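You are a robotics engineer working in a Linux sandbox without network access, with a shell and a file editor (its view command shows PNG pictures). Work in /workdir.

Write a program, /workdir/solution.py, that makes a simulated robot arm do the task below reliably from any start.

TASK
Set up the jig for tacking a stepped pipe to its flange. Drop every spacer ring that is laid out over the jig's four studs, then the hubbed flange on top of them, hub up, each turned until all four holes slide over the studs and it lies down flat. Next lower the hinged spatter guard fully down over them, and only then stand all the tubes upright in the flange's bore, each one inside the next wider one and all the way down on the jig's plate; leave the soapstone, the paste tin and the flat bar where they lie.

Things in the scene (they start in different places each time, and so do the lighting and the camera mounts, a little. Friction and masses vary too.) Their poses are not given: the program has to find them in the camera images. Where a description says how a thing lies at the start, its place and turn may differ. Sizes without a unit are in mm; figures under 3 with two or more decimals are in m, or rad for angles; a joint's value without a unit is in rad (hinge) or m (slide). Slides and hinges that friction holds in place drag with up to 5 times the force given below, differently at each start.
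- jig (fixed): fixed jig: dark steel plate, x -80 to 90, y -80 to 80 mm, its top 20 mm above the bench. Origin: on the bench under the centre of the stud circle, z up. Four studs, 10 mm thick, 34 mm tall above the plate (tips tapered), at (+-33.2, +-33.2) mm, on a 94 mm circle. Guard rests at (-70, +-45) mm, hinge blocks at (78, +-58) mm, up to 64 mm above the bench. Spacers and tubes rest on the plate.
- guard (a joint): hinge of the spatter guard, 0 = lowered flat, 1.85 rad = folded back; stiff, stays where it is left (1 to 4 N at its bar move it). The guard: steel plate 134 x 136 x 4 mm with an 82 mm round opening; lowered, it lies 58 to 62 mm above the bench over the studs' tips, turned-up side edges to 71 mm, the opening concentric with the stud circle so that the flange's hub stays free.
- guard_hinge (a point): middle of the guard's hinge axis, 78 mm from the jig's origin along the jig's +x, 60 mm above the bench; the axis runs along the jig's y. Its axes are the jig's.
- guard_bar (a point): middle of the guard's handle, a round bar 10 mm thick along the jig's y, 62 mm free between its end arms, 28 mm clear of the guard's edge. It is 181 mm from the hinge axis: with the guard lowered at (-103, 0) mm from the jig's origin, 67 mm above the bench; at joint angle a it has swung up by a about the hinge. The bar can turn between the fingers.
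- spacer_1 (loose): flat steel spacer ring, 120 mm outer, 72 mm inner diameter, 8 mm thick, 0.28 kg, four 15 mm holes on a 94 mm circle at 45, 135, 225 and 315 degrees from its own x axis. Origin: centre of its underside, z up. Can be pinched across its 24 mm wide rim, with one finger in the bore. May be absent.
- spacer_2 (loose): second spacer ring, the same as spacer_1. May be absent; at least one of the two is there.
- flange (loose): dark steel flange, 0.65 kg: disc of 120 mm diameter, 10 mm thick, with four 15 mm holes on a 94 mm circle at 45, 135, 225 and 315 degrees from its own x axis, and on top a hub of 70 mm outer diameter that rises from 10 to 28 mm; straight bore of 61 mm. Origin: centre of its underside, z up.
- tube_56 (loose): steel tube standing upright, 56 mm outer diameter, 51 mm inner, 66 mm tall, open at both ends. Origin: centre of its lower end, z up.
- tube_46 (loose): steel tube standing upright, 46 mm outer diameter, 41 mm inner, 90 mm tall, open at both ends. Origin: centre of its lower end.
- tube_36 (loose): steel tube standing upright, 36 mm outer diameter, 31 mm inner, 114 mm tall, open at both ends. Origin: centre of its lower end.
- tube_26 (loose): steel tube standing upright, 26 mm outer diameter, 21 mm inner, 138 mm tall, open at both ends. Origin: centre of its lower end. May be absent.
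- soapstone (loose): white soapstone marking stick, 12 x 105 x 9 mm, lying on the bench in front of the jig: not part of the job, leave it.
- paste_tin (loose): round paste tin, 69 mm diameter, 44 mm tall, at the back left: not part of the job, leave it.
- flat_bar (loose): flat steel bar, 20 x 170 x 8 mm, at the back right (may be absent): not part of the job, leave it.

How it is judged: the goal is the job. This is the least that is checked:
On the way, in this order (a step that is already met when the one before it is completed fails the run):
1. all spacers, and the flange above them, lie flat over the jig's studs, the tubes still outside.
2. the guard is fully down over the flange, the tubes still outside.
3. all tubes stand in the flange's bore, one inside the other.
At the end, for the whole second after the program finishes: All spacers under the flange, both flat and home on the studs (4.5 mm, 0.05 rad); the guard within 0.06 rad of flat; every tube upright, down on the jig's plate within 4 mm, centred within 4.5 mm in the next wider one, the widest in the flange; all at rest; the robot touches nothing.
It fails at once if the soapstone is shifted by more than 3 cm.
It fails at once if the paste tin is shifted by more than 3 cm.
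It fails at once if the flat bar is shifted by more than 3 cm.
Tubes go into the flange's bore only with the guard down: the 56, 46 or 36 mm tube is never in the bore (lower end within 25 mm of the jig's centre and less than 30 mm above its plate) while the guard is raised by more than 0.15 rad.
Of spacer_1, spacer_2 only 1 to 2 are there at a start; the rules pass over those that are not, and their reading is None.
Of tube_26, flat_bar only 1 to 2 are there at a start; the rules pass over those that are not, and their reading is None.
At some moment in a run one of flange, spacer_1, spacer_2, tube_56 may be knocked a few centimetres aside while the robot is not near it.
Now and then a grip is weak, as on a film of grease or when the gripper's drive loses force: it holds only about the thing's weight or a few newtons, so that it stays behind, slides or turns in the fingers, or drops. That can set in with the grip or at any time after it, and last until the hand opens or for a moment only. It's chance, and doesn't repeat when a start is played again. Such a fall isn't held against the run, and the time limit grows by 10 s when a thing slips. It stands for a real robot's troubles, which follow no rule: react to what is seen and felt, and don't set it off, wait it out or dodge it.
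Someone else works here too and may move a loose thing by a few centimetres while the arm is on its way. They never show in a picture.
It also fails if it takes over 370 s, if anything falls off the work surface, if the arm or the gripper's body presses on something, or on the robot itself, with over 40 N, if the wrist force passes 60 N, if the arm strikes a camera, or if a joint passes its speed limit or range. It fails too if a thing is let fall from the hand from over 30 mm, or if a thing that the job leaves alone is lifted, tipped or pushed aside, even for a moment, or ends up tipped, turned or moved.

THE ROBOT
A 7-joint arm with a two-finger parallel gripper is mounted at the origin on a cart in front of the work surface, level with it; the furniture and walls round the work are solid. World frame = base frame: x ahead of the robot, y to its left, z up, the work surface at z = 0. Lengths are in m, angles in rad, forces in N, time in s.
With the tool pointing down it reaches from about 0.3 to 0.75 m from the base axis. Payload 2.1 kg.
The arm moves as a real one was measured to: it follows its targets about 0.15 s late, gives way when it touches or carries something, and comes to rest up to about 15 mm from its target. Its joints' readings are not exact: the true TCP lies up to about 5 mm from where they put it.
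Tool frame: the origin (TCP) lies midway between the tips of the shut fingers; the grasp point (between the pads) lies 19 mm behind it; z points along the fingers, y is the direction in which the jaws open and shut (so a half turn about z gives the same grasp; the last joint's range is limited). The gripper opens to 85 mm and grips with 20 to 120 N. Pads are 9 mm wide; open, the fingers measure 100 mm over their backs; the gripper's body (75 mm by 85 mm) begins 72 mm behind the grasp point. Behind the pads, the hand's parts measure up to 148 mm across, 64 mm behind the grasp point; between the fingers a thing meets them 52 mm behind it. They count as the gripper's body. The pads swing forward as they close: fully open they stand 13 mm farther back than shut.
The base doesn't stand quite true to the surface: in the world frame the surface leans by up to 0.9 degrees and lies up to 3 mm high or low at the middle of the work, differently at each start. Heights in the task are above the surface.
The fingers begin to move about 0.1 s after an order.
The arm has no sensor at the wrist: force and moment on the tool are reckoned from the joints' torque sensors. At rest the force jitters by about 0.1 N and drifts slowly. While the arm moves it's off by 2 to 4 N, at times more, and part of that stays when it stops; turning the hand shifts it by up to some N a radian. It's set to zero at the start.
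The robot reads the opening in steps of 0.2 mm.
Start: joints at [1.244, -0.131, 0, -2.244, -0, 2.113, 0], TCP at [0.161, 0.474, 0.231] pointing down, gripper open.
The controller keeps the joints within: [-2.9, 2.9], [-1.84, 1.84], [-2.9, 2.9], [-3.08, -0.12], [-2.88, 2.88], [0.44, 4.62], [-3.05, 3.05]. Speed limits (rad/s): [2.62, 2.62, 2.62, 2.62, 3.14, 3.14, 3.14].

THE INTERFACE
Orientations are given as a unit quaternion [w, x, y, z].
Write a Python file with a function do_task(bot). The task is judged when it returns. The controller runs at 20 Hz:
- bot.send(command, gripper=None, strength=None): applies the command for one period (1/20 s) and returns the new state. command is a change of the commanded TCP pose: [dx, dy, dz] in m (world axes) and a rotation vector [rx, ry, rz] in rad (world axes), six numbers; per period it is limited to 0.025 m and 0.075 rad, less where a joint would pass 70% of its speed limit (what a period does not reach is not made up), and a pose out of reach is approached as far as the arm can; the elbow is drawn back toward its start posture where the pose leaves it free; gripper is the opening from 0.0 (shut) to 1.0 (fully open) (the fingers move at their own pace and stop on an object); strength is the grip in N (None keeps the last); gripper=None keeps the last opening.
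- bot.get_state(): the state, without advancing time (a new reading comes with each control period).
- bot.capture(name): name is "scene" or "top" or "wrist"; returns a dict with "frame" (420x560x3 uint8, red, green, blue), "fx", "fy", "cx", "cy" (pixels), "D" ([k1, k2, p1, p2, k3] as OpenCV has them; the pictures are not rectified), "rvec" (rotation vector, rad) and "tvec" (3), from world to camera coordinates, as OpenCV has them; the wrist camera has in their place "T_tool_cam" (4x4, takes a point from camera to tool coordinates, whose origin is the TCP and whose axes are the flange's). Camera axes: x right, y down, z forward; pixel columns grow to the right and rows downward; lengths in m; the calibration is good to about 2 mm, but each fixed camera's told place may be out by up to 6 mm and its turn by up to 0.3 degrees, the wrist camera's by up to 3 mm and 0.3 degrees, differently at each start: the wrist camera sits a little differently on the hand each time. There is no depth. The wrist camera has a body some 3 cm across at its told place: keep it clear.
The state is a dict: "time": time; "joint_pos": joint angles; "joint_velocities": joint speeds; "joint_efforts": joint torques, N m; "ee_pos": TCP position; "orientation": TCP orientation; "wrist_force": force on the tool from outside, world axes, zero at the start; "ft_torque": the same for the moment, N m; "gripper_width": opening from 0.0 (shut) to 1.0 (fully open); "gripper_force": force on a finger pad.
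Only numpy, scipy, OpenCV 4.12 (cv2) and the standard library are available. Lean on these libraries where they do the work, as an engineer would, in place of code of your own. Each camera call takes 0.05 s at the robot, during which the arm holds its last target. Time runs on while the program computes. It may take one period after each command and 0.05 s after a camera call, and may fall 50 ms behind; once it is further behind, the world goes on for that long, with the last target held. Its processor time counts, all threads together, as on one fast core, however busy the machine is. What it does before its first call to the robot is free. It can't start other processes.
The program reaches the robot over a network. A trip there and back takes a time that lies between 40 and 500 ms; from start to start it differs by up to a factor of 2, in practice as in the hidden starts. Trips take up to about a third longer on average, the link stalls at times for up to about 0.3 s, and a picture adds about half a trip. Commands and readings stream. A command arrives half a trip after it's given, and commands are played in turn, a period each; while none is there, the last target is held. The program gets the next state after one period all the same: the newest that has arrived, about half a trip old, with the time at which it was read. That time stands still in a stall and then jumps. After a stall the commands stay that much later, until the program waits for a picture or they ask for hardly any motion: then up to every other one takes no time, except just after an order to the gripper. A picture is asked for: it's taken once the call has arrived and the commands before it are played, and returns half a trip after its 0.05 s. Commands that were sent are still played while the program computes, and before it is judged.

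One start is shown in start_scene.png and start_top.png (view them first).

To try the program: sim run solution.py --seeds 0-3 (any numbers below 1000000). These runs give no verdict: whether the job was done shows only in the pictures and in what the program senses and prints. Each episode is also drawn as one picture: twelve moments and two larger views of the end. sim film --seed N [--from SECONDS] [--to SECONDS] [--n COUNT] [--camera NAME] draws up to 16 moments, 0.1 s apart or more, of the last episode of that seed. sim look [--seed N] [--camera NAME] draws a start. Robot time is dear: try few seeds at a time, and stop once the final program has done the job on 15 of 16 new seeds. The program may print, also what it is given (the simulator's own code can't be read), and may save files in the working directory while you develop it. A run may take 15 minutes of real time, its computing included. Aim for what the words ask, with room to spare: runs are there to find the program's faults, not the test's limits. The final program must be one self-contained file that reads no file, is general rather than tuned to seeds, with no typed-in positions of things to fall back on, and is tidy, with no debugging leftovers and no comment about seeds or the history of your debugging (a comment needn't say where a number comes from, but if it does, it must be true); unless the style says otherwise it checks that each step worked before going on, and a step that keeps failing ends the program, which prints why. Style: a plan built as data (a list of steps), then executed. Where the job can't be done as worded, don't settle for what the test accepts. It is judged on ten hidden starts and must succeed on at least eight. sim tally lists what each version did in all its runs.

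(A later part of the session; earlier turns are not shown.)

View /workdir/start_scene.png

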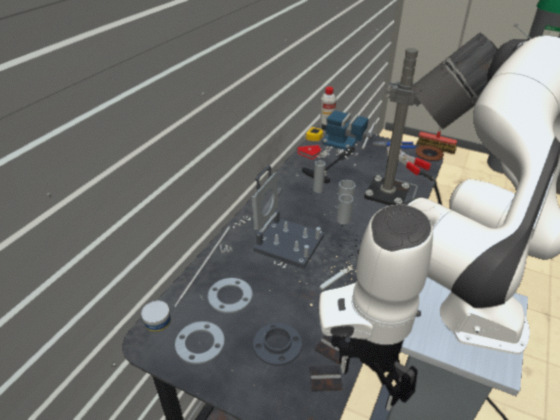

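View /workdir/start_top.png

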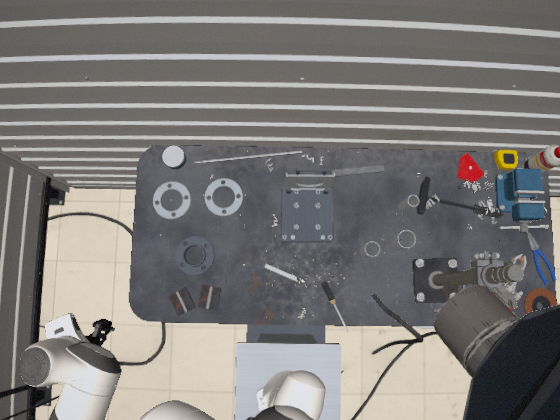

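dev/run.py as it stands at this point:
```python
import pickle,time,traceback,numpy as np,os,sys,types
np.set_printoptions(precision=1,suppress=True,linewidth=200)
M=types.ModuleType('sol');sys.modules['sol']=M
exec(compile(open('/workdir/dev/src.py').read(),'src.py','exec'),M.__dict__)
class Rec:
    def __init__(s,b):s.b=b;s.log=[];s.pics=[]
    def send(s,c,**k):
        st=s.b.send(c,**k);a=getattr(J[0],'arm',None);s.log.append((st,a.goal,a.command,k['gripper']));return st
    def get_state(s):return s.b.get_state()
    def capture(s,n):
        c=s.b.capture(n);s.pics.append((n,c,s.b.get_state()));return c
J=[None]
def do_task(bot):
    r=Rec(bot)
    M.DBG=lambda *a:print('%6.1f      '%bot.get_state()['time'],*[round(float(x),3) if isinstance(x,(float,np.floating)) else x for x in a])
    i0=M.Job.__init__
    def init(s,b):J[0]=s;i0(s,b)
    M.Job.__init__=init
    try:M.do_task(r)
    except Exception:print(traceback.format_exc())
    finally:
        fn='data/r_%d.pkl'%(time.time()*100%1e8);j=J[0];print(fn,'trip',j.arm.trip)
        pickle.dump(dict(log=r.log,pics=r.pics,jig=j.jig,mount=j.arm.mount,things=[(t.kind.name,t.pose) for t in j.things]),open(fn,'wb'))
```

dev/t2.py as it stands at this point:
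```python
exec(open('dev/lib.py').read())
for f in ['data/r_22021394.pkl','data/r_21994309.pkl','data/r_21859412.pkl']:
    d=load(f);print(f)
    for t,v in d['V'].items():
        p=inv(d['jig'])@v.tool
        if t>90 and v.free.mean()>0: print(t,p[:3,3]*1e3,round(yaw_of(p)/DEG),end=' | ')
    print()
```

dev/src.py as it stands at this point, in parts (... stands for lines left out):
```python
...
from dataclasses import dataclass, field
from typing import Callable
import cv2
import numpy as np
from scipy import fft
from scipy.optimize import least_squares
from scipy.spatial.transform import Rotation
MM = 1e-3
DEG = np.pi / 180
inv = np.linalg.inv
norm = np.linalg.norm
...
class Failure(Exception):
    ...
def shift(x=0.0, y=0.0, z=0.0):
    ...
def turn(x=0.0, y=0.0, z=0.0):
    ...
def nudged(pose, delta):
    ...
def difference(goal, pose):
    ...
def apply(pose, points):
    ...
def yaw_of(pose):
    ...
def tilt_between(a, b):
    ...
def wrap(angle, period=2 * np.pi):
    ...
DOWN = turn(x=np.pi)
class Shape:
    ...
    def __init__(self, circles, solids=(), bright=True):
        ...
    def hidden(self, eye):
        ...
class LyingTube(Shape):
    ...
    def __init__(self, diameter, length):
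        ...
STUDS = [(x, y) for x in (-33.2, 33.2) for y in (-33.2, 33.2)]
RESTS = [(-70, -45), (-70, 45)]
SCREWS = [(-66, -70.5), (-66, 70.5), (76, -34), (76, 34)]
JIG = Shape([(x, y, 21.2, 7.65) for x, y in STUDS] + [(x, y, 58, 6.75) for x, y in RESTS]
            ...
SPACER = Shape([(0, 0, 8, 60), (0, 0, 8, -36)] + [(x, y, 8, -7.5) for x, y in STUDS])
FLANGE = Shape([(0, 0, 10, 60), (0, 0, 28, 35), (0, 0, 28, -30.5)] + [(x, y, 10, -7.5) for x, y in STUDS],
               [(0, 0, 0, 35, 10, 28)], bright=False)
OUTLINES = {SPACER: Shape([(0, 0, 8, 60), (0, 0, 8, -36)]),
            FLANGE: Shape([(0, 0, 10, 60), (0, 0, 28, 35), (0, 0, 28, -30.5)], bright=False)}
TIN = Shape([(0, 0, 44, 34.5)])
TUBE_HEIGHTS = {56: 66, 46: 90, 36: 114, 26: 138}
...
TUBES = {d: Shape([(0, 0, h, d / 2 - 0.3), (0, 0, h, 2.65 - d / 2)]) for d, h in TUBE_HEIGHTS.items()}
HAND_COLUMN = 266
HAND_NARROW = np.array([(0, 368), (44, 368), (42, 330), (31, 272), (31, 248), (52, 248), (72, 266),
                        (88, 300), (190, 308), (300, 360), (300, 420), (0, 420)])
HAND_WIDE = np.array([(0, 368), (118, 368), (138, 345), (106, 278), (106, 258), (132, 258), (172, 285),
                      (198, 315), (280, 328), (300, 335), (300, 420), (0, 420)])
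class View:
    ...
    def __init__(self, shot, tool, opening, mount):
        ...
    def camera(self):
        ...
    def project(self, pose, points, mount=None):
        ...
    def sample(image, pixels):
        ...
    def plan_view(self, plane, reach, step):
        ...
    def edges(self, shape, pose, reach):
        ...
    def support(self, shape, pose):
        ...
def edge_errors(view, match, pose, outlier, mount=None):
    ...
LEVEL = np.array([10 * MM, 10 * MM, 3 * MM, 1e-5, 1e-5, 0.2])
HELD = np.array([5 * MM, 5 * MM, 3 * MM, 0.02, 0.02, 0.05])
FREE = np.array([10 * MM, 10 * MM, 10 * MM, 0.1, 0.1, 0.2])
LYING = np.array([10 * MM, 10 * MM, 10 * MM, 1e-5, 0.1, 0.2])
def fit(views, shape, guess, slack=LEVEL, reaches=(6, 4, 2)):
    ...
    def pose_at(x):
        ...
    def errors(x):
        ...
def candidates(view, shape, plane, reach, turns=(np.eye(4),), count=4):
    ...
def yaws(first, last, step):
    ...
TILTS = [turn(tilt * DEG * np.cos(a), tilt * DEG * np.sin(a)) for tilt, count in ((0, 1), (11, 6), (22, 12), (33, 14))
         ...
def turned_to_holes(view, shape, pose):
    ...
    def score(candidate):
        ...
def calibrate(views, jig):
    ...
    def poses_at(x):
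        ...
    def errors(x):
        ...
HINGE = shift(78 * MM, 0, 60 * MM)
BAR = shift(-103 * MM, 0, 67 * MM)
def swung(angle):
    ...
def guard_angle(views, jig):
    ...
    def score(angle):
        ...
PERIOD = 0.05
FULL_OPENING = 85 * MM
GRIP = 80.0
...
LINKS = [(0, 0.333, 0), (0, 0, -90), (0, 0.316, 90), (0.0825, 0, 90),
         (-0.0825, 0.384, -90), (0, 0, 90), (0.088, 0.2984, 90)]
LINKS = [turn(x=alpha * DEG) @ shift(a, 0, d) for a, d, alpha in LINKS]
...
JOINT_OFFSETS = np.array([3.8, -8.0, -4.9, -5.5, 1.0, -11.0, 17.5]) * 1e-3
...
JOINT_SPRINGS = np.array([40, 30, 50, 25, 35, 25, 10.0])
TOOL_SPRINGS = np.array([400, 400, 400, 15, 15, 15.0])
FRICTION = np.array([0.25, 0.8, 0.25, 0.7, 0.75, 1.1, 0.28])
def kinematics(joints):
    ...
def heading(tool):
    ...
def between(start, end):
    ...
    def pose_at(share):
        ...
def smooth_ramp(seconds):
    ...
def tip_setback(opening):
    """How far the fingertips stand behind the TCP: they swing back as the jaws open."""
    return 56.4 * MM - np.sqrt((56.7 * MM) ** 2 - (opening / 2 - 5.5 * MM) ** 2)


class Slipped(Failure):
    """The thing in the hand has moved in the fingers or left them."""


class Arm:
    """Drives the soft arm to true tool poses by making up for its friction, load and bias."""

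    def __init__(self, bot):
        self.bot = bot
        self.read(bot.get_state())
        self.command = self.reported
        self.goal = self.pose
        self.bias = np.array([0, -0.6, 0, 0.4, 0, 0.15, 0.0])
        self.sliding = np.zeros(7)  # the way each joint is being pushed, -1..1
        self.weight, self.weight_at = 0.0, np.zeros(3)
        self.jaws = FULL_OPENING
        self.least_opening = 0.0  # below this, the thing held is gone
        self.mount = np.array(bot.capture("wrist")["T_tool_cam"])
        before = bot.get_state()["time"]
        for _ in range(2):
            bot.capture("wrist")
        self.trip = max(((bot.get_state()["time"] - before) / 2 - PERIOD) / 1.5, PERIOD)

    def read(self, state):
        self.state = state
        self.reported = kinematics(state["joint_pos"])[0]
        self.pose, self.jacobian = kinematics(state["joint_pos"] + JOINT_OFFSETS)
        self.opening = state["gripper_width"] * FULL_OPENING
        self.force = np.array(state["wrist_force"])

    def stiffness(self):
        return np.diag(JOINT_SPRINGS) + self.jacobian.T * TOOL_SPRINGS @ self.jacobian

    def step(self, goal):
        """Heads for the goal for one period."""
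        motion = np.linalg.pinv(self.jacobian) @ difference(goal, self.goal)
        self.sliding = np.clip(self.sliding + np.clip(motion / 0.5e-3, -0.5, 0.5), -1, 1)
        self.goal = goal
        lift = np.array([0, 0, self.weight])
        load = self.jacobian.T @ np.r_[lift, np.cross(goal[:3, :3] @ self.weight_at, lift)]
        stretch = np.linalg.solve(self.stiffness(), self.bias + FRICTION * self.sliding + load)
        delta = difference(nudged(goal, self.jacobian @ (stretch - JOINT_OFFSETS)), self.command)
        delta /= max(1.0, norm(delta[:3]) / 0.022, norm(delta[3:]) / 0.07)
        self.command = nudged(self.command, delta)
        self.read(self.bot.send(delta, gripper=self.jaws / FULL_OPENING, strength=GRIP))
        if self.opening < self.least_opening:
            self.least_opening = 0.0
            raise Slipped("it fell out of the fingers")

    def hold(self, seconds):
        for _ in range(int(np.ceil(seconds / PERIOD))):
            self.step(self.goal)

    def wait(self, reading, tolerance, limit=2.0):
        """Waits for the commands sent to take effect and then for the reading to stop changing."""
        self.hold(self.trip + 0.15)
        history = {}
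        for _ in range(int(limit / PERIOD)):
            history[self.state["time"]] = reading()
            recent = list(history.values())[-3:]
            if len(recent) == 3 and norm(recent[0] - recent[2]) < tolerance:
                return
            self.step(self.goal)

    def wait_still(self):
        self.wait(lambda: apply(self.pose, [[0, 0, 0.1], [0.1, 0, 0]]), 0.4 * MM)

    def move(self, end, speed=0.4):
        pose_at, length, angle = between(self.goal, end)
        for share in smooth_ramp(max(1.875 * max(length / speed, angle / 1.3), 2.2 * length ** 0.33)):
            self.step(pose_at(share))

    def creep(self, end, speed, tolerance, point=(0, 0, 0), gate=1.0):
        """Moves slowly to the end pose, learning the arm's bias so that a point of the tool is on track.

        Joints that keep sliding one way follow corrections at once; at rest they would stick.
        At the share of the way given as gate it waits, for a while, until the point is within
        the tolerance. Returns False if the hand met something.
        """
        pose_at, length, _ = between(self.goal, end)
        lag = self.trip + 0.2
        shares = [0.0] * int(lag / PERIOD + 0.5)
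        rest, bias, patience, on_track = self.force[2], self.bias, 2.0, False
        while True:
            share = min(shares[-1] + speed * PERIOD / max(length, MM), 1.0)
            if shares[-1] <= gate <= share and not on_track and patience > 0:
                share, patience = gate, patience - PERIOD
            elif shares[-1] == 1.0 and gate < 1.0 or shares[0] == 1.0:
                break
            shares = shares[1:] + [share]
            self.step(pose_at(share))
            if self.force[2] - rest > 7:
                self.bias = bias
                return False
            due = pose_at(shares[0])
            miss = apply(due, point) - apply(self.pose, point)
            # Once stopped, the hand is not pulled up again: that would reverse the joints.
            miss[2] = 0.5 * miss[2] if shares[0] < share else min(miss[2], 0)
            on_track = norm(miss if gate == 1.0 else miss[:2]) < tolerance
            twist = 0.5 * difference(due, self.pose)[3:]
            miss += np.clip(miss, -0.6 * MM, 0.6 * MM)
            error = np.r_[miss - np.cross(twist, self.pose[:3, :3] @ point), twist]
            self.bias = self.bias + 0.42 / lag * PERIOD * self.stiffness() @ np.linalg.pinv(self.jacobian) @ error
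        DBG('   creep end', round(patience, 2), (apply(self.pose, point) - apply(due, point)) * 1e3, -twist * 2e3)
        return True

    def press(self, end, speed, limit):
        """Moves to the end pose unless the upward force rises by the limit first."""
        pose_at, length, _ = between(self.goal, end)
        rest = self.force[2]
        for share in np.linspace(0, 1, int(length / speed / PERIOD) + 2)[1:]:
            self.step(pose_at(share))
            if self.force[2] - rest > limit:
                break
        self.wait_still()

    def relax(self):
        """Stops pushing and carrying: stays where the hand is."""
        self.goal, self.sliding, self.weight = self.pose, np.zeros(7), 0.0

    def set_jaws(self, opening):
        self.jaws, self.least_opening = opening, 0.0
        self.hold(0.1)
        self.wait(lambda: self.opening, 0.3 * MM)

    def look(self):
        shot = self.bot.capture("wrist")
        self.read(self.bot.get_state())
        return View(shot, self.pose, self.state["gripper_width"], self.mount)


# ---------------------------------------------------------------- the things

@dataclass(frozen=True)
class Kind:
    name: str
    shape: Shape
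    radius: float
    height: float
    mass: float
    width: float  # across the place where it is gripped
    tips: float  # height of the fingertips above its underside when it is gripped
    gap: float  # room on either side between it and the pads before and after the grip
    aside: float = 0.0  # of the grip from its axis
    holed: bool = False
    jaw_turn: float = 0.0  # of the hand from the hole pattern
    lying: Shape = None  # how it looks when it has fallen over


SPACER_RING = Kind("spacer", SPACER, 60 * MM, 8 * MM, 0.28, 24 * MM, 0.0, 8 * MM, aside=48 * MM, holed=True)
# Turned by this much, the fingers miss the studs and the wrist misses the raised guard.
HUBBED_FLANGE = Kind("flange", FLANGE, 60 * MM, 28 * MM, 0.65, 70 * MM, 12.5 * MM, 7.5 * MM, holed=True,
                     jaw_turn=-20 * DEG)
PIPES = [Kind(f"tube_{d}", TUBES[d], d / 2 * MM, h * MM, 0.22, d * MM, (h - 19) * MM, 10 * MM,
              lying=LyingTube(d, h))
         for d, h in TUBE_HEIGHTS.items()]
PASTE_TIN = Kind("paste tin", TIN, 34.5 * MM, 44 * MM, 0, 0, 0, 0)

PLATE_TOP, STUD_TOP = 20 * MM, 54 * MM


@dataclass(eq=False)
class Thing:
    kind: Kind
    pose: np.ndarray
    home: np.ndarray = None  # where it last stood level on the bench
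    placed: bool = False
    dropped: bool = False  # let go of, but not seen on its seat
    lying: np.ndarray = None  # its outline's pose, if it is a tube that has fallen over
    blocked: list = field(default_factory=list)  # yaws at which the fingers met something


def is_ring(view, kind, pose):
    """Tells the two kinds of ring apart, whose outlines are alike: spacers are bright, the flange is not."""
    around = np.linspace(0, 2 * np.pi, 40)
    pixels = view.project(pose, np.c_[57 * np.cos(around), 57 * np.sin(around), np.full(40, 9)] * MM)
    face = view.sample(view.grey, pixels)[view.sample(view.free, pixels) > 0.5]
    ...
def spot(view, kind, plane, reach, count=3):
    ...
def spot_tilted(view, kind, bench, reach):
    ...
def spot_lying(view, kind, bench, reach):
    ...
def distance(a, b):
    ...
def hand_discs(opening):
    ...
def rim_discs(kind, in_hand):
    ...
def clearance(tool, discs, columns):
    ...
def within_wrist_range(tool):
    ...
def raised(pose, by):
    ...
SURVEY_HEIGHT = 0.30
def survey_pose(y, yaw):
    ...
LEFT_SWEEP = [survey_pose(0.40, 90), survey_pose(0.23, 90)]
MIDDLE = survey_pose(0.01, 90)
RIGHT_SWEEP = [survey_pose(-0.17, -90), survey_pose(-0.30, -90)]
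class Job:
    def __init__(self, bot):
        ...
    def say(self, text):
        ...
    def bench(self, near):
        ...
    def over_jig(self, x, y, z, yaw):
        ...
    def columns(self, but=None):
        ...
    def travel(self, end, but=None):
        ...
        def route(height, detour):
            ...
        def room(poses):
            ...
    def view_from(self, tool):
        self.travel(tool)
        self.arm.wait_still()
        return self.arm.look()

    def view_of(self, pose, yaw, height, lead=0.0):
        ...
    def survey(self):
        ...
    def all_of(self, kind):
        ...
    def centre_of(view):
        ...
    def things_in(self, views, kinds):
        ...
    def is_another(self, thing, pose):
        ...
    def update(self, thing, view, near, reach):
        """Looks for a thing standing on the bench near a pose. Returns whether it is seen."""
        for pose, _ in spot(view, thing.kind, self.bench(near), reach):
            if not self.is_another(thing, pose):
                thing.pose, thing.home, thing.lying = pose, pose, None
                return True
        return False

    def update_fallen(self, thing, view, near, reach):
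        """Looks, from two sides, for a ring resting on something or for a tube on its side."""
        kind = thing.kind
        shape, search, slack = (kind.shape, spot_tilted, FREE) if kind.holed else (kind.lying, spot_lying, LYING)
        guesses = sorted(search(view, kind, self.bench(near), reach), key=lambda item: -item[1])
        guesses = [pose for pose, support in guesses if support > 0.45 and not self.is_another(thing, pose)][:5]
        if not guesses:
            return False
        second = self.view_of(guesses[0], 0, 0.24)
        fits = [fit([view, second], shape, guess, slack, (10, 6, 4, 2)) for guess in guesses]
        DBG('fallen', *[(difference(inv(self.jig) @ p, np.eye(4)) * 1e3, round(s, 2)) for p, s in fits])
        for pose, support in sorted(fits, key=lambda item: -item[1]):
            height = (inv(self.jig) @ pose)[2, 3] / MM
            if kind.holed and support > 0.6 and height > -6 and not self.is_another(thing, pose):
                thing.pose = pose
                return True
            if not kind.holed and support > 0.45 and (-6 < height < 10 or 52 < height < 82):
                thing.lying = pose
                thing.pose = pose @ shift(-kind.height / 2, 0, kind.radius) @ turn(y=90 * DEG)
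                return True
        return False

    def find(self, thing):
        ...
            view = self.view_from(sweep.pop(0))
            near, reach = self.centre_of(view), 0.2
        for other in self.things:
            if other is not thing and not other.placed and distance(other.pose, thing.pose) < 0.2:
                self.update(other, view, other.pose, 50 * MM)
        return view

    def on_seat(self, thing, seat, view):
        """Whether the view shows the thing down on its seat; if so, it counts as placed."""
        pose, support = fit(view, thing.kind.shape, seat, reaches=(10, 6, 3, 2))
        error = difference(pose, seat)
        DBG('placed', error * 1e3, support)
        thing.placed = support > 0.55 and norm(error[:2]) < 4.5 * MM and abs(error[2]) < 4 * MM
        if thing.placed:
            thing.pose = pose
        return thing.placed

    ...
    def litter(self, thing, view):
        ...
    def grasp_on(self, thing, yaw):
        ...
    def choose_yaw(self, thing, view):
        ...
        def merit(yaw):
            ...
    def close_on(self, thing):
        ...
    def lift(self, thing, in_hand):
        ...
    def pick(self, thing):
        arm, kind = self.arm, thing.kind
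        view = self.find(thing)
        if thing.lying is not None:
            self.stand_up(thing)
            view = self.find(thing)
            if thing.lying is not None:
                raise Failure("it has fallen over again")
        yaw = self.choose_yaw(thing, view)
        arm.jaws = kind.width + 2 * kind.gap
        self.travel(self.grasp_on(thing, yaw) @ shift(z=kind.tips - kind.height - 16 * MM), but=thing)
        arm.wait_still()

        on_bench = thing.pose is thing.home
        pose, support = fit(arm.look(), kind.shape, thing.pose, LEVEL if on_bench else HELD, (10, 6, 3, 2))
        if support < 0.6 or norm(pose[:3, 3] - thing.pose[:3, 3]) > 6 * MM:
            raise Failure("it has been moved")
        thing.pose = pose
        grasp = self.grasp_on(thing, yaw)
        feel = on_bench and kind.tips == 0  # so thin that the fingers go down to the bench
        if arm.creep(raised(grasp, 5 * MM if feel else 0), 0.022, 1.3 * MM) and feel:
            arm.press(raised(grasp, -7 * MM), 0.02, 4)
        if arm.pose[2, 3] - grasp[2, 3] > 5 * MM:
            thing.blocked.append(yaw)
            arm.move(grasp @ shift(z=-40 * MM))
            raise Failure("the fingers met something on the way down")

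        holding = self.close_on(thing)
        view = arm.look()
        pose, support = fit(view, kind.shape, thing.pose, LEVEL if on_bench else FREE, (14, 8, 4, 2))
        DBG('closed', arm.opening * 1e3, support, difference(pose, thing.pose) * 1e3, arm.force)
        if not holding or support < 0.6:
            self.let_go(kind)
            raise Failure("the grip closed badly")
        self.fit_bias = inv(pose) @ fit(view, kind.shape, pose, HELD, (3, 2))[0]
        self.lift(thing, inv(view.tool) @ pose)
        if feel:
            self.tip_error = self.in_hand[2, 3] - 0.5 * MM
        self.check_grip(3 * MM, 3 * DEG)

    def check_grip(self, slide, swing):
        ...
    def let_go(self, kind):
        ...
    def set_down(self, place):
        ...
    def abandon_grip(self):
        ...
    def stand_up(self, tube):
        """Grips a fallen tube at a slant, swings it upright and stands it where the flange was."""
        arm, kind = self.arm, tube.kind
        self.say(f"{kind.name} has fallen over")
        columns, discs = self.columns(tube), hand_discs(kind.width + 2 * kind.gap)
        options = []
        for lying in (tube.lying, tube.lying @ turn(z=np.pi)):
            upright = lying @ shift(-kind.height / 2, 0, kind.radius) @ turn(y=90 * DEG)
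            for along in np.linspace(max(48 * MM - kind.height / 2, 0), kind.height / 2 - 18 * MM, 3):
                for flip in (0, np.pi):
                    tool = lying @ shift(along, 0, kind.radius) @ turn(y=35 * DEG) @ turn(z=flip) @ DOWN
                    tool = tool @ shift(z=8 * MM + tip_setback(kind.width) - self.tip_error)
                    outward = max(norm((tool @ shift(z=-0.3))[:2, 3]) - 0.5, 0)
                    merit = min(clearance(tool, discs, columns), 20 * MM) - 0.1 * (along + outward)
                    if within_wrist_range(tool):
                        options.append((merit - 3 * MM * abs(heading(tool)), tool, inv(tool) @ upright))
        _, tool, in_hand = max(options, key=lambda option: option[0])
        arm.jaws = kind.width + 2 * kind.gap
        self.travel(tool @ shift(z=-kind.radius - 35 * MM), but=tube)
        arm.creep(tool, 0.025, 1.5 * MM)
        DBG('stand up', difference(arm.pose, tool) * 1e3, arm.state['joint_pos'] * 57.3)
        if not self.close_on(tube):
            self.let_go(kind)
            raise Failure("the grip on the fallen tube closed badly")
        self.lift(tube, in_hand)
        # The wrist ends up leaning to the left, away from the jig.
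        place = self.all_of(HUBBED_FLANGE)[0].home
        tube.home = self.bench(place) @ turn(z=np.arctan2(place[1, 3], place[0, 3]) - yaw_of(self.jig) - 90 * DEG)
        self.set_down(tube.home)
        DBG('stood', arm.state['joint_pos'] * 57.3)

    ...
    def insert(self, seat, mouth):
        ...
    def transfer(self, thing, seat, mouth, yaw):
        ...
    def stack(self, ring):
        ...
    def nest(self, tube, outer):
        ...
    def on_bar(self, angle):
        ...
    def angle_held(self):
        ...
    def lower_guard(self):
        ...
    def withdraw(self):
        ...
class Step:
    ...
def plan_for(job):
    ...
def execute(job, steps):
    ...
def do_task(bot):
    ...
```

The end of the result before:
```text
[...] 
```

```bash
cd /workdir && grep -h -A1 -B1 "fallen" o1.txt o2.txt | cut -c1-420; cat > dev/t2.py <<'E'
exec(open('dev/lib.py').read())
d=load('data/r_22021394.pkl');jig=d['jig'];k=PIPES[2]
ref=near(d,161.6)
for a,b in ((220,223),(240.5,243.9)):
    v,w=near(d,a),near(d,b)
    for g,s in sorted(spot_lying(v,k,jig,0.1),key=lambda i:-i[1])[:5]:
        p,s2=fit([v,w],k.lying,g,LYING,(10,6,4,2))
        print((inv(jig)@p)[:3,3]*1e3,round(yaw_of(p)/DEG),round(s,2),round(s2,2),'ref',round(ref.support(k.lying,p),2),round(fit(ref,k.lying,p,LYING,(3,2))[1],2))
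E
python3 dev/t2.py
```

```text
      52.6       placed [ 2.8 12.8 32.2  0.  -0.   0.1] 0.979
      62.0       fallen (array([ 1.3, 13.4, 53.1,  1.2,  0.3,  0.3]), 0.99) (array([ 1.3, 13.4, 53.1,  1. ,  0.4,  0.4]), 0.99) (array([ 1.3, 13.4, 53.1,  1.1,  0.3,  0.3]), 0.99) (array([ 1.3, 13.4, 53.1,  0.8,  0.3,  0.4]), 0.99)
      68.1          creep end 2.0 [-0.4  0.5  0.5] [ 3.6  0.  -0.5]
--
     119.8       placed [ 1.7  2.2 -2.2  0.2 -0.1 27.9] 0.464
     129.7       fallen (array([ -6.6,  25.6,  50.5, 267.1, -78.9, 276.8]), 0.72) (array([ -6.6,  25.6,  50.5, 267.2, -79. , 276.7]), 0.73) (array([  -0.3,   31.9,  -15.3, -151.1, -233.7,  190.9]), 0.23) (array([ -6.6,  25.6,  50.5, 266.5, -79.1, 276.8]), 0.73)
     134.3          creep end 1.5 [-0.9 -0.2 -1.3] [-11.1  -3.7   3.2]
--
     218.2       placed [ 2.6 16.4 21.8 -0.   0.   0. ] 0.495
     223.1       fallen (array([ -4.1, -50.8,  54.5,   0.1,  19.1,  -4.4]), 0.46) (array([ -57.8,  -16.3,   17.8,  207.9, -208.2, 1504.4]), 0.22) (array([  5.2, -58.4,  32.4,   0. ,  13.8,  -4.9]), 0.44) (array([ 7.9, 52.8, 24. ,  0. , -3.7,  0.3]), 0.43) (array([  -5.4,  -55.7,   40.1,   -0.1, -289.3,  101.4]), 0.26)
     223.0 s  tube_36 has fallen over
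     228.9       stand up [-0.7  0.   1.5 -2.2 -3.8  2.8] [  -4.     9.9   -0.7 -159.6    0.2  203.7   -0.5]
     231.3 s  tube_36 into tube_46: the grip on the fallen tube closed badly
     238.6       placed [ 4.9 16.2 21.3 -0.   0.   0. ] 0.525
     244.1       fallen (array([ -10.5,  -57.1,   15.2,    0.3, -191.3,   33.4]), 0.19) (array([ -9.1,  32.8, 100. ,  -0.3, 118.5,  40.4]), 0.34) (array([ -52. ,  -26.8,   12.6, -274.7,  277.2, 1543.6]), 0.4) (array([ -3.7, -51.1,  49.3,   0.1,  97.9, -12.8]), 0.42) (array([-10.6, -50.2,  56.6,  -0.1, -90. ,   9.9]), 0.46)
     243.9 s  tube_36 has fallen over
     250.4          creep end -0.0 [ 3.2  3.  -3.5] [ 9.5 -6.3  2.9]
     250.4       stand up [ 3.2  3.  -3.5  9.5 -6.3  2.9] [  -0.7   15.5   -5.1 -162.1   -4.1  218.2    2.7]
     253.0 s  tube_36 into tube_46: the grip on the fallen tube closed badly
     259.4       placed [-0.7 -3.1  1.2  0.  -0.  -0. ] 0.081
     266.1       fallen (array([ -19. ,  -62.3,  -12.4,    0.4, -110.7,   16.2]), 0.38) (array([ -11.3,  -51. ,   55.1,   -0.1, -110.1,    9.5]), 0.42) (array([ -49.6,   14.7,    8. , -209.1,  206.6, 1543.2]), 0.18) (array([ -49.5,  -13.9,   16.9,  232.8, -233.7, 1610.9]), 0.26) (array([  -7. ,   43.7,   52.7,    0.1, -248.5,  -66.3]), 0.25)
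     273.7       fallen (array([  11.8,  -50.7,   18.2,    0.1, -105.1,   -1.1]), 0.52) (array([ -3.3,  35.9,  73.8,  -0.5, -70.7, -14.4]), 0.26) (array([  -7.4,   65.5,   13.8,    0.2, -224.4,  -88. ]), 0.37) (array([   2.9,  -59.8,   83.9,   -0.7, -163.6,   -6. ]), 0.23) (array([ -61.6,   29. ,  -11.5,  -24.6,   25.9, 1571.3]), 0.38)
     280.6          creep end 1.75 [0.4 1.1 0.2] [  3.2 -43.   44.7]
--
     130.1       placed [ 3.3 13.6 18.2 -0.   0.  -0. ] 0.891
     135.1       fallen (array([-28.9,  45. , -14.5,  -0.2, -94.1, -10. ]), 0.43) (array([  -1.1,  -31.2,   90.9,   -0.3, -442.6,  144.8]), 0.36) (array([ -8.9,  44.7, -11.6,  -0.1,  76.6,   4.4]), 0.45) (array([  -6.7,  -30. ,   94.5,    0. ,  287.4, -104.2]), 0.33)
     143.1       fallen (array([  37.4,  165.5,    8.6,   -2.7,    4.1, 1299.7]), 0.5) (array([ -6.4, -45. ,  52. ,  -0.1,  84.4,  -8.6]), 0.0) (array([-39.5, -53.5,  -6.6,  -0. , 249.1, -30.3]), 0.15) (array([ -58.1,  -37.1,   -1.6, -171.7,  169.8, 1637.5]), 0.19) (array([ -43.3,   20.6,   53.2,   49.4,  -49.5, 1556.9]), 0.4)
     143.0 s  tube_46 has fallen over
     150.2          creep end -0.0 [-1.3  0.6 -2.3] [  1.4 -11.1   1.3]
[ -4.1 -50.7  54.5] -6 0.51 0.46 ref 0.28 0.44
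[-30.3 -72.   -6.8] -1 0.5 0.04 ref 0.19 0.37
[-57.7 -16.3  18. ] 81 0.5 0.21 ref 0.38 0.43
[ 7.9 52.8 24. ] -5 0.48 0.44 ref 0.14 0.48
[-25.9 -50.6  54.8] -5 0.48 0.33 ref 0.34 0.34
[-10.4 -57.1  15.2] -3 0.52 0.19 ref 0.08 0.48
[-52.  -26.9  12.9] 84 0.49 0.41 ref 0.08 0.16
[-9.1 32.8 99.9] -3 0.48 0.34 ref 0.03 0.04
[ -3.7 -51.1  49.3] -6 0.47 0.41 ref 0.13 0.46
[ 28.3  71.7 -25.3] -3 0.46 0.4 ref 0.01 0.01
```

```bash
cd /workdir && cp dev/src.py dev/src_v2.py && cat > dev/e1.py <<'E'
exec(open('dev/ed.py').read())
B('    def update_fallen(self','    def on_seat(self','''    def fallen(self, thing, view, near, reach):
        """Looks, from two sides, for a ring resting on something or for a tube on its side.

        Returns the likeliest pose and its support, or None.
        """
        kind = thing.kind
        shape, search, slack = (kind.shape, spot_tilted, FREE) if kind.holed else (kind.lying, spot_lying, LYING)
        guesses = sorted(search(view, kind, self.bench(near), reach), key=lambda item: -item[1])
        guesses = [pose for pose, support in guesses if support > 0.45 and not self.is_another(thing, pose)][:5]
        if not guesses:
            return None
        second = self.view_of(guesses[0], 0, 0.24)
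        fits = [fit([view, second], shape, guess, slack, (10, 6, 4, 2)) for guess in guesses]
        DBG('fallen', *[(difference(inv(self.jig) @ p, np.eye(4)) * 1e3, round(s, 2)) for p, s in fits])
        for pose, support in sorted(fits, key=lambda item: -item[1]):
            height = (inv(self.jig) @ pose)[2, 3] / MM
            if kind.holed:
                if support > 0.6 and height > -6 and not self.is_another(thing, pose):
                    return pose, support
            elif support > 0.45 and (52 < height < 82 if self.is_over_jig(pose) else -6 < height < 12):
                return pose, support
        return None

    def is_over_jig(self, pose):
        return np.abs((inv(self.jig) @ pose)[:2, 3]).max() < 90 * MM

    def search(self, thing):
        """Views in which to look for a thing, each with the middle and the reach of the search."""
        view = self.view_of(thing.pose, *((90, 0.14) if thing.kind.holed else (-60, 0.2, 30 * MM)))
        yield view, thing.pose, 0.2 if thing.dropped else 0.1
        for tool in sorted(LEFT_SWEEP + [MIDDLE] + RIGHT_SWEEP, key=lambda tool: distance(tool, thing.pose)):
            view = self.view_from(tool)
            yield view, self.centre_of(view), 0.2

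    def find(self, thing):
        """Takes a fresh look at a thing and its neighbours. Returns the view that shows it."""
        sightings = []
        for view, near, reach in self.search(thing):
            if self.update(thing, view, near, reach):
                break
            sighting = self.fallen(thing, view, near, reach)
            if sighting:
                sightings.append(sighting)
                # The guard's own edges look a little like a tube: a faint one there is the last resort.
                if sighting[1] > 0.55 or not self.is_over_jig(sighting[0]):
                    thing.fallen_to(sighting[0])
                    break
        else:
            if not sightings:
                raise Failure("it is not to be seen")
            thing.fallen_to(max(sightings, key=lambda item: item[1])[0])
        for other in self.things:
            if other is not thing and not other.placed and distance(other.pose, thing.pose) < 0.2:
                self.update(other, view, other.pose, 50 * MM)
        return view

''')
R('''yaws at which the fingers met something
''','''yaws at which the fingers met something

    def fallen_to(self, pose):
        if self.kind.holed:
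            self.pose = pose
        else:
            self.lying, self.pose = pose, self.kind.axis_when(pose)
''')
R('''    lying: Shape = None  # how it looks when it has fallen over
''','''    lying: Shape = None  # how it looks when it has fallen over

    def pose_when(self, lying):
        """A tube's own pose when its outline lies at the given one."""
        return lying @ shift(-self.height / 2, 0, self.radius) @ turn(y=90 * DEG)
''')
R('self.kind.axis_when(pose)','self.kind.pose_when(pose)')
R('''            upright = lying @ shift(-kind.height / 2, 0, kind.radius) @ turn(y=90 * DEG)
''','')
R('inv(tool) @ upright))','inv(tool) @ kind.pose_when(lying)))')
# flange turned by closing
R('''        DBG('closed', arm.opening * 1e3, support, difference(pose, thing.pose) * 1e3, arm.force)
        if not holding or support < 0.6:
''','''        if kind.holed:  # closing on the faceted hub can roll the flange towards the edge of the pads
            pose, support = fit(view, kind.shape, turned_to_holes(view, kind.shape, pose), LEVEL, (4, 2))
        DBG('closed', arm.opening * 1e3, support, difference(pose, thing.pose) * 1e3, arm.force, (inv(view.tool) @ pose)[:3, 3] * 1e3)
        if not holding or support < 0.6 or (on_bench and abs(difference(pose, thing.pose)[5]) > 8 * DEG):
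''')
R('''        pose, support = fit(view, kind.shape, thing.pose, LEVEL if on_bench else FREE, (14, 8, 4, 2))
''','''        slack = LEVEL if on_bench else FREE
        pose, support = fit(view, kind.shape, thing.pose, slack, (14, 8, 4, 2))
''')
R('turned_to_holes(view, kind.shape, pose), LEVEL, (4, 2))','turned_to_holes(view, kind.shape, pose), slack, (4, 2))')
# slanted moves, lost commands
R('''        for share in smooth_ramp(max(1.875 * max(length / speed, angle / 1.3), 2.2 * length ** 0.33)):
''','''        seconds = max(1.875 * max(length / speed, angle / 1.3), 2.2 * length ** 0.33)
        # With the hand at a slant, the wrist's joints have to turn faster for the same motion.
        slant = max(tilt_between(self.goal, DOWN), tilt_between(end, DOWN))
        for share in smooth_ramp(seconds * (1 + 2.5 * max(slant - 0.35, 0))):
''')
R('''    def creep(self''','''    def settle(self):
        """Comes to rest in the open, making up for motion that the controller has left out."""
        self.wait_still()
        miss = difference(self.goal, self.pose)
        if norm(miss[:3]) > 16 * MM or norm(miss[3:]) > 0.04:
            DBG('resync', miss * 1e3)
            goal = self.goal
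            self.goal, self.command = self.pose, nudged(self.command, -miss)
            self.move(goal)
            self.wait_still()

    def creep(self''')
R('''        self.travel(tool)
        self.arm.wait_still()
''','''        self.travel(tool)
        self.arm.settle()
''')
W()
E
python3 dev/e1.py; sed -i 's/^PLAN=.*/PLAN={"tube_56":[("dist",.03,.003)],"tube_36":[("dist",.12,.003)]}/' dev/injB.py
(sim run dev/run.py --seeds 20-22 > o1.txt 2>&1 &  sim run dev/injB.py --seeds 23-24 > o2.txt 2>&1; wait); cut -c1-260 o1.txt | grep -v "creep end"
```

```bash
cd /workdir && cut -c1-330 o2.txt | grep -v "creep end"
```

```text
seed 20: ran (204.21 s, 4.56 s of it while the program computed)
  peaks (forces smoothed over 0.04 s; joint_speed as a share of its limit): {'wrist_N': 31.89, 'joint_speed': 0.48}; upsets: ['spacer_1 was moved 26 mm at 31.7 s']
  printed:
      25.8 s  found spacer, spacer, flange, paste tin, tube_56, tube_46, tube_36, tube_26; guard at 1.71 rad
      25.8 s  survey: done
      39.3       closed 19.026 0.823 [ 0.4  0.4 -0.  -0.   0.   2.2] [-6.3 -2.2 12.2] [-1.2 47.3 -0.1]
      40.8       grip 0.259 5.237 0.849 [-1.2 47.3  0.1] 78.72
      45.2       grip 0.294 4.605 0.831 [-1.1 47.1 -0. ] 78.744
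      49.9       seat [-0.3 -0.1  0.4 -0.1  0.2 -0.2] [-7.2  0.3 15.9]
      52.4       placed [-0.1  0.6  0.1  0.  -0.  -1.9] 0.803
      52.4 s  spacer onto the studs: done
      62.6       closed 19.026 0.916 [-0.9  0.1 -0.   0.  -0.  -2. ] [-3.6 -2.5 14.9] [ 0.1 47.  -0.3]
      64.2       grip 0.281 3.479 0.933 [ 0.1 47.  -0. ] 78.741
      69.0       grip 0.475 4.429 0.796 [ 0.3 47.3  0.3] 78.763
      73.6       seat [ 1.8 -1.   0.5  5.4 -3.6 -4.8] [-4.9 -0.5 11.1]
      76.3       placed [ 1.6 -0.8  0.4  0.1 -0.  -4.3] 0.839
      76.3 s  spacer onto the studs: done
      85.7       closed 66.064 1.103 [ 1.4  0.5  0.2  0.1 -0.  -4.9] [ 0.8 -0.4  9.6] [-1.3 -0.2  2.8]
      87.3       grip 0.057 5.359 1.107 [-1.2 -0.1  2.9] 101.294
      91.0       grip 0.331 4.779 0.932 [-1.4 -0.3  2.6] 101.316
      95.7       seat [ 1.6  0.   0.7  8.2 -5.2 -4.5] [ 1.5 -1.1  8.6]
      98.1       placed [ 2.   0.1 -0.6 -0.   0.   1.8] 0.988
      98.1 s  flange onto the studs: done
     104.1       bar 0.006 1.725
     109.3       swept -0.126 -0.038 7.429 [-10.1   6.6  25.9]
     113.9       guard 0.018
     113.9 s  guard down: done
     121.6       closed 52.147 1.0 [ 1.5 -0.8  0.3 -0.  -0.   0. ] [ 1.5 -5.7  5.5] [ 1.   0.1 40.4]
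     123.2       grip 2.284 5.294 1.0 [ 1.   0.4 42.7] 86.834
     126.5       grip 0.079 3.232 0.876 [ 1.1  0.6 42.7] 86.809
     131.5       seat [ 1.1 -0.5  0.8 -4.1 -5.7 -6.9] [ 1.2 -2.9 15.7]
     134.1       placed [ 1.2 -0.6  0.3 -0.   0.  -0. ] 1.0
     134.1 s  tube_56 into flange: done
     141.8       closed 42.105 1.0 [ 0.5 -0.7  0.2 -0.  -0.   0. ] [ 3.6 -3.8  4.8] [-0.9  0.4 66. ]
     143.4       grip 0.066 0.895 1.0 [-0.8  0.4 65.9] 84.059
     147.2       grip 0.059 1.335 0.953 [-0.7  0.4 65.9] 84.07
     152.9       seat [ 1.1 -0.6  0.7 -1.8 -5.1  0.1] [ 1.5 -3.4 11.8]
     155.1       placed [ 1.1 -1.3  0.3 -0.  -0.   0. ] 0.853
     155.1 s  tube_46 into tube_56: done
     164.3       closed 32.239 1.0 [ 0.7 -0.1  0.3 -0.   0.  -0. ] [ 3.7 -4.4  2.2] [-0.3  0.1 92. ]
     165.9       grip 0.042 0.749 1.0 [-0.4  0.1 92. ] 81.582
     169.7       grip 0.171 1.623 1.0 [-0.3 -0.1 91.9] 81.588
     176.6       seat [ 1.8 -1.7  0.5 -0.2 -7.3 -0.4] [ 1.4 -3.1 14.8]
     178.8       placed [ 1.7 -2.4  0.2 -0.   0.  -0. ] 0.788
     178.8 s  tube_36 into tube_46: done
     186.2       closed 23.431 1.0 [ 0.8  0.2  0.7 -0.   0.  -0. ] [ 4.7 -4.1  0.2] [ -1.1  -0.3 116.2]
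     187.7       grip 0.029 1.679 1.0 [ -1.2  -0.5 116.2] 51.774
     191.1       grip 0.032 1.196 1.0 [ -1.2  -0.4 116.2] 51.775
     199.1       seat [  3.4  -2.6  -3.1  -3.4 -13.5   0.2] [ 2.2 -4.4 10.8]
     201.3       placed [ 1.5 -1.  -0.4 -0.   0.  -0. ] 0.855
     201.3 s  tube_26 into tube_36: done
     202.7 s  withdraw: done
    data/r_22084686.pkl trip 0.1611
seed 21: ran (209.56 s, 5.42 s of it while the program computed)
  peaks (forces smoothed over 0.04 s; joint_speed as a share of its limit): {'wrist_N': 28.74, 'joint_speed': 0.44}; upsets: ['flange knocked at 41.8 s']
  printed:
      28.5 s  found spacer, spacer, flange, paste tin, tube_56, tube_46, tube_36, tube_26; guard at 1.76 rad
      28.5 s  survey: done
      40.9       closed 19.026 1.0 [-0.1  0.4 -0.  -0.  -0.  -0.7] [-2.4 -3.8 11.9] [-1.  47.4  0.3]
      42.6       grip 0.166 3.894 1.0 [-1.  47.4  0.5] 78.741
      47.0       grip 0.071 0.306 0.964 [-0.9 47.4  0.5] 78.751
      51.7       seat [-0.7 -0.8 -0.3  3.4  0.9 -0.6] [-4.   1.  15.1]
      54.3       placed [-0.6 -0.2 -0.3  0.   0.   2.1] 0.77
      54.3 s  spacer onto the studs: done
      63.6       closed 19.026 1.0 [  2.   -5.2  -0.3  -0.1  -0.1 -10.5] [-2.1 -4.3  9.4] [-0.8 47.6 -0. ]
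      65.2       grip 0.226 3.756 1.0 [-0.7 47.5  0.2] 78.621
      69.9       grip 0.132 3.41 0.844 [-0.6 47.4  0.2] 78.626
      74.3       seat [-0.3 -0.1 -0.2 -1.9 -1.9  4.7] [-2.9 -0.3 14.9]
      76.8       placed [-0.3  0.4 -0.3  0.   0.   4.7] 0.841
      76.8 s  spacer onto the studs: done
      84.2       closed 65.712 0.944 [1.3 0.6 0.2 0.  0.  1.3] [-0.2 -1.2  3.9] [-0.7 -0.6  5.9]
      85.9       grip 0.096 3.189 0.95 [-0.7 -0.6  5.9] 95.128
      89.9       grip 0.146 2.905 0.971 [-0.7 -0.5  5.9] 95.105
      94.4       seat [ 0.1 -0.6 -0.3  5.5 -2.4  7. ] [-3.  -0.1  9.8]
      96.9       placed [-0.4 -0.5 -0.4  0.1  0.   7.7] 0.89
      96.9 s  flange onto the studs: done
     102.9       bar 0.005 1.767
     108.1       swept -0.114 -0.008 7.693 [-10.8   3.3  24.5]
     112.3       guard -0.005
     112.3 s  guard down: done
     120.6       closed 50.913 1.0 [ 0.7 -0.3  0.1 -0.   0.   0. ] [-0.4 -0.7  4.2] [-0.9 -0.9 42.8]
     122.2       grip 0.048 1.316 1.0 [-0.9 -0.9 42.8] 85.771
     127.3       grip 0.083 3.522 0.902 [-0.8 -0.6 42.7] 85.775
     132.2       seat [ 0.4 -0.5  0.3  0.8 -3.2 -0.7] [-3.2 -1.4 12.4]
     134.6       placed [ 0.5 -1.   0.2 -0.  -0.   0. ] 1.0
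     134.6 s  tube_56 into flange: done
     144.7       closed 42.81 1.0 [ 1.5  0.2  0.3 -0.  -0.   0. ] [ 0.3 -1.9 -1. ] [-0.8 -0.2 68.4]
     146.2       grip 1.216 3.504 1.0 [ 0.2 -0.5 68.2] 39.014
     151.5       grip 0.111 2.069 0.989 [ 0.1 -0.5 68.1] 38.996
     157.5       seat [ 2.  -1.9 -4.8 -0.9 -9.1  1.1] [ 0.2 -1.3  6.2]
     159.8       placed [ 1.4 -1.2 -0.2 -0.  -0.   0. ] 0.806
     159.8 s  tube_46 into tube_56: done
     168.1       closed 32.063 1.0 [ 1.3  0.3  0.5 -0.   0.   0. ] [ 0.6 -1.2  1.9] [-0.9 -0.2 94. ]
     169.7       grip 0.104 1.249 1.0 [-1.  -0.1 94.1] 81.54
     173.6       grip 0.105 1.374 1.0 [-1.  -0.2 94. ] 81.536
     180.3       seat [ 0.6 -0.5  0.2  1.6 -4.  -0.6] [-4.1 -0.7 15.2]
     182.7       placed [-0.2 -1.7 -0.2 -0.   0.   0. ] 0.778
     182.7 s  tube_36 into tube_46: done
     190.4       closed 22.021 1.0 [ 1.1  0.5  0.6 -0.   0.   0. ] [ 0.4 -0.3  2.2] [ -1.   -0.3 117.8]
     192.1       grip 0.018 0.283 1.0 [ -1.   -0.4 117.8] 80.999
     196.1       grip 0.056 0.398 1.0 [ -1.   -0.3 117.7] 81.0
     204.2       seat [ 1.1 -1.4  0.  -0.1 -5.1 -0.3] [-3.  -1.2 15.9]
     206.6       placed [ 0.2 -2.5 -0.5 -0.  -0.   0. ] 0.71
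     206.6 s  tube_26 into tube_36: done
     208.0 s  withdraw: done
    data/r_22081890.pkl trip 0.22779999999999997
seed 22: ran (182.82 s, 2.93 s of it while the program computed)
  peaks (forces smoothed over 0.04 s; joint_speed as a share of its limit): {'wrist_N': 32.97, 'joint_speed': 0.42}
  printed:
      26.4 s  found spacer, flange, paste tin, tube_56, tube_46, tube_36; guard at 1.69 rad
      26.4 s  survey: done
      39.2       closed 19.026 1.0 [ 2.6  1.4  0.1 -0.  -0.  -5.5] [-5.  -3.5 15.9] [ 0.3 48.1  2.2]
      41.0       grip 0.302 3.355 1.0 [ 0.3 48.1  2.5] 78.734
      45.5       grip 0.032 0.365 0.97 [ 0.3 48.1  2.5] 78.722
      51.7       seat [ 0.  -0.9 -0.3 -0.   0.7  6.5] [-5.  -0.3 13.8]
      54.4       placed [ 0.6 -0.6 -0.1  0.   0.   9.6] 0.812
      54.4 s  spacer onto the studs: done
      64.1       closed 66.416 0.893 [ -1.8  -2.5  -0.    0.2   0.6 175.6] [-1.   0.5  1.7] [-6.7  0.1  6.4]
      65.7 s  flange onto the studs: the grip closed badly
      75.0       closed 65.536 0.877 [ 0.7  0.7  0.1 -0.  -0.  -0.8] [-1.8 -3.1  5.3] [-1.6  0.   5.7]
      76.7       grip 0.094 2.287 0.898 [-1.6  0.   5.8] 93.874
      82.1       grip 0.161 2.326 1.016 [-1.7  0.1  5.8] 93.852
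      88.3       seat [ 0.8 -0.4 -0.1 -0.8 -1.4  2.4] [-2.1  2.3  8.1]
      91.0       placed [ 0.6 -0.5 -0.3  0.   0.   0.9] 0.868
      91.0 s  flange onto the studs: done
      97.1       bar 0.005 1.714
     102.4       swept -0.146 -0.009 10.074 [-12.4  -2.1  27.4]
     106.8       guard -0.008
     106.7 s  guard down: done
     115.2       closed 51.618 1.0 [ 0.9 -0.6 -0.  -0.   0.  -0. ] [1.2 1.  1.4] [ 0.2  0.5 43.9]
     116.8       grip 0.161 2.122 1.0 [ 0.1  0.5 43.7] 67.986
     122.1       grip 0.185 3.461 0.876 [ 0.1  0.8 43.7] 67.961
     128.3       seat [ 0.9 -0.5 -3.2 -4.3 -6.2 -9. ] [-1.9  0.9 10.3]
     130.8       placed [-0.2  0.8  0.1 -0.   0.  -0. ] 1.0
     130.8 s  tube_56 into flange: done
     140.0       closed 41.929 1.0 [ 0.8 -0.8  0.2 -0.  -0.   0. ] [-1.2  1.8  2.7] [-0.6  1.  69.1]
     141.7       grip 0.041 0.868 1.0 [-0.5  0.9 69.1] 84.412
     145.4       grip 0.106 1.78 0.965 [-0.4  1.  69.2] 84.412
     153.0       seat [ 2.5 -0.7 -0.1 -6.3  0.8  1.9] [-3.6  1.5 15.5]
     155.5       placed [ 3.  -0.3 -0.1 -0.   0.  -0. ] 0.822
     155.5 s  tube_46 into tube_56: done
     163.5       closed 32.063 1.0 [ 1.4 -0.2  0.2 -0.   0.  -0. ] [-0.   0.6  2.1] [ 0.3  1.6 94.6]
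     165.1       grip 0.027 1.178 1.0 [ 0.2  1.7 94.6] 82.04
     168.7       grip 0.166 0.602 1.0 [ 0.3  1.7 94.7] 82.035
     177.3       seat [ 1.6 -0.5  0.  -5.1 -1.8 -2.1] [-2.8  1.4 12. ]
     179.8       placed [ 1.8 -1.1 -0.2 -0.  -0.   0. ] 0.808
     179.8 s  tube_36 into tube_46: done
     181.3 s  withdraw: done
    data/r_22078698.pkl trip 0.2361
seed 20 drawn, picture: /workdir/pics/film_24_20.png
seed 21 drawn, picture: /workdir/pics/film_24_21.png
seed 22 drawn, picture: /workdir/pics/film_24_22.png
3 run
```

```text
seed 23: stopped at 159.72 s: the arm or the gripper's body pressed on something with over 40 N (gripper body/arm wrist3 on pole_stand_c9) (159.72 s, 6.78 s of it while the program computed)
  peaks (forces smoothed over 0.04 s; joint_speed as a share of its limit): {'wrist_N': 40.75, 'joint_speed': 0.48}; upsets: ['spacer_1 was moved 27 mm at 12.0 s', 'tube_56 knocked at 32.9 s']
  printed:
      26.4 s  found spacer, spacer, flange, paste tin, tube_56, tube_46, tube_36, tube_26; guard at 1.77 rad
      26.4 s  survey: done
      39.0       closed 19.026 0.798 [ 2.2  1.6 -0.   0.  -0.  -3.5] [-6.6 -0.8 13.6] [-1.5 47.8 -0.7]
      40.8       grip 0.302 2.697 0.793 [-1.5 47.8 -0.4] 78.742
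      45.5       grip 0.249 2.143 0.789 [-1.5 47.7 -0.6] 78.743
      50.2       seat [-0.7  0.3 -0.2 -0.4 -0.5  0.7] [-6.6  3.1 15. ]
      53.0       placed [-1.   1.2 -0.3  0.  -0.  -1.7] 0.818
      53.0 s  spacer onto the studs: done
      61.0       closed 19.026 0.814 [-0.2  0.2  0.  -0.   0.   2.3] [-5.7 -1.8 16.8] [-1.  47.6 -1.1]
      62.8       grip 0.277 4.05 0.817 [-1.  47.6 -0.8] 78.71
      66.3       grip 0.403 2.605 0.726 [-0.7 47.7 -0.6] 78.735
      71.3       seat [ 1.2  0.5 -0.3  0.8 -3.1 -0.7] [-6.4  0.7 15.3]
      74.3       placed [ 1.2  0.7 -0.3  0.  -0.  -4.3] 0.844
      74.3 s  spacer onto the studs: done
      84.6       closed 66.064 1.014 [ 1.4  0.2  0.1 -0.   0.   2.6] [-1.9 -2.7  3.9] [-1.1 -0.4  1.6]
      86.2       grip 0.11 2.224 1.037 [-1.1 -0.4  1.7] 100.469
      91.0       grip 0.637 9.26 1.13 [-1.6 -0.3  1.1] 100.467
      95.2       seat [ 1.6 -0.2  0.6 -1.1 -1.9  3.6] [-6.2 -3.1  7.1]
      98.0       placed [ 1.8  0.1  0.2 -0.1  0.   6. ] 1.094
      98.0 s  flange onto the studs: done
     104.1       bar 0.006 1.787
     109.3       swept -0.125 -0.038 11.83 [-10.9   8.2  28.7]
     114.5       guard 0.007
     114.4 s  guard down: done
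     123.4       closed 52.147 0.973 [ 1.  -0.5  0.3 -0.  -0.  -0. ] [-8.3 -1.2  4.9] [ 0.8  0.3 40.4]
     125.0       grip 0.054 2.845 0.965 [ 0.7  0.3 40.5] 86.279
     127.4  INJECT tube_56 dist 0.03
     129.2       abandon 0.0 0.0 [-6.6 -4.2  0.1]
     130.0 s  tube_56 into flange: it fell out of the fingers
     132.2       placed [ 2.   6.9  8.3 -0.   0.  -0. ] 0.459
     137.9       fallen (array([ -67.2,   -0.1,   49.2,   20.1,  -19.3, 1560.9]), 0.19) (array([15.9, 38.1, 65.2, -0. , 63.9,  7.5]), 0.39) (array([  71. ,   -2. ,  -26.2,  -44.7,   45.6, 1548.8]), 0.37)
     145.6       fallen (array([ 206.7,  170.9,  -34.5,   16.9,  -13.7, 1853.7]), 0.38) (array([ 202.9,  163. ,   82. ,  511.1, -415.1, 2024.6]), 0.08) (array([ 222.3,  139.3,   55.8,  454.9, -356.7, 2007.8]), 0.02)
     152.5       fallen (array([  70.2,  -48.2,   -2.7,    7. , -362.9, -127.7]), 0.26)
     159.0       resync [-29.6 -11.9  -7.4  13.7  19.1  -9.2]
    data/r_22075308.pkl trip 0.15833333333333333
seed 24: stopped at 116.61 s: the arm or the gripper's body pressed on something with over 40 N (gripper body/arm wrist3 on cladding_right_c0) (116.61 s, 5.03 s of it while the program computed)
  peaks (forces smoothed over 0.04 s; joint_speed as a share of its limit): {'wrist_N': 46.52, 'joint_speed': 0.45}; upsets: ['spacer_1 knocked at 29.8 s', 'spacer_1 was moved 35 mm at 31.3 s']
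  printed:
      27.8 s  found spacer, flange, paste tin, tube_56, tube_46, tube_36, tube_26; guard at 1.75 rad
      27.8 s  survey: done
      40.3       closed 19.026 1.0 [ 0.9  0.3 -0.   0.1  0.1 -4.6] [-6.4 -5.  17.8] [-0.7 47.8  2.1]
      41.9       grip 0.243 5.321 1.0 [-0.8 47.9  2.3] 78.738
      46.5       grip 0.096 0.421 0.975 [-0.7 47.9  2.4] 78.75
      52.2       seat [ 0.3 -0.5 -0.   1.2 -1.  11. ] [-7.9  1.3 16.1]
      55.1       placed [ 0.9  0.  -0.2 -0.2 -0.2 15.8] 0.85
      55.1 s  spacer onto the studs: done
      64.0       closed 65.888 0.929 [ 2.   0.3  0.2 -0.  -0.   0.4] [-0.6  0.9  2.6] [-0.9 -0.3  5.2]
      65.8       grip 0.131 6.006 1.035 [-0.7 -0.3  5.3] 92.547
      70.4       grip 0.404 4.692 1.035 [-1.  -0.3  4.9] 92.537
      75.7       seat [ 0.9 -0.3  0.   1.7 -2.7  5.8] [-3.1  1.5 11.7]
      78.6       placed [ 0.8  0.1 -0.3 -0.1 -0.1  7.7] 0.814
      78.6 s  flange onto the studs: done
      84.8       bar 0.006 1.77
      90.1       swept -0.13 -0.032 7.569 [-8.6 -0.8 22.4]
      94.4       guard -0.012
      94.3 s  guard down: done
     103.3       closed 52.323 1.0 [ 0.8 -0.7  0.1 -0.   0.  -0. ] [-1.4  2.3  3.7] [-0.2 -0.3 41.6]
     104.8       grip 0.049 2.431 1.0 [-0.  -0.3 41.6] 85.5
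     106.8  INJECT tube_56 dist 0.03
     108.7       grip 1.208 4.717 0.081 [ 0.1 -0.1 42.6] 0.0
     109.2       abandon 0.0 0.0 [ 1.1  1.6 -0.2]
     110.0 s  tube_56 into flange: it slid in the fingers
     112.3       placed [ 3.6  0.7 -3.   0.  -0.   0. ] 0.201
    data/r_22069543.pkl trip 0.2194666666666667
seed 23 drawn, picture: /workdir/pics/film_21_23.png
seed 24 drawn, picture: /workdir/pics/film_21_24.png
2 run
```

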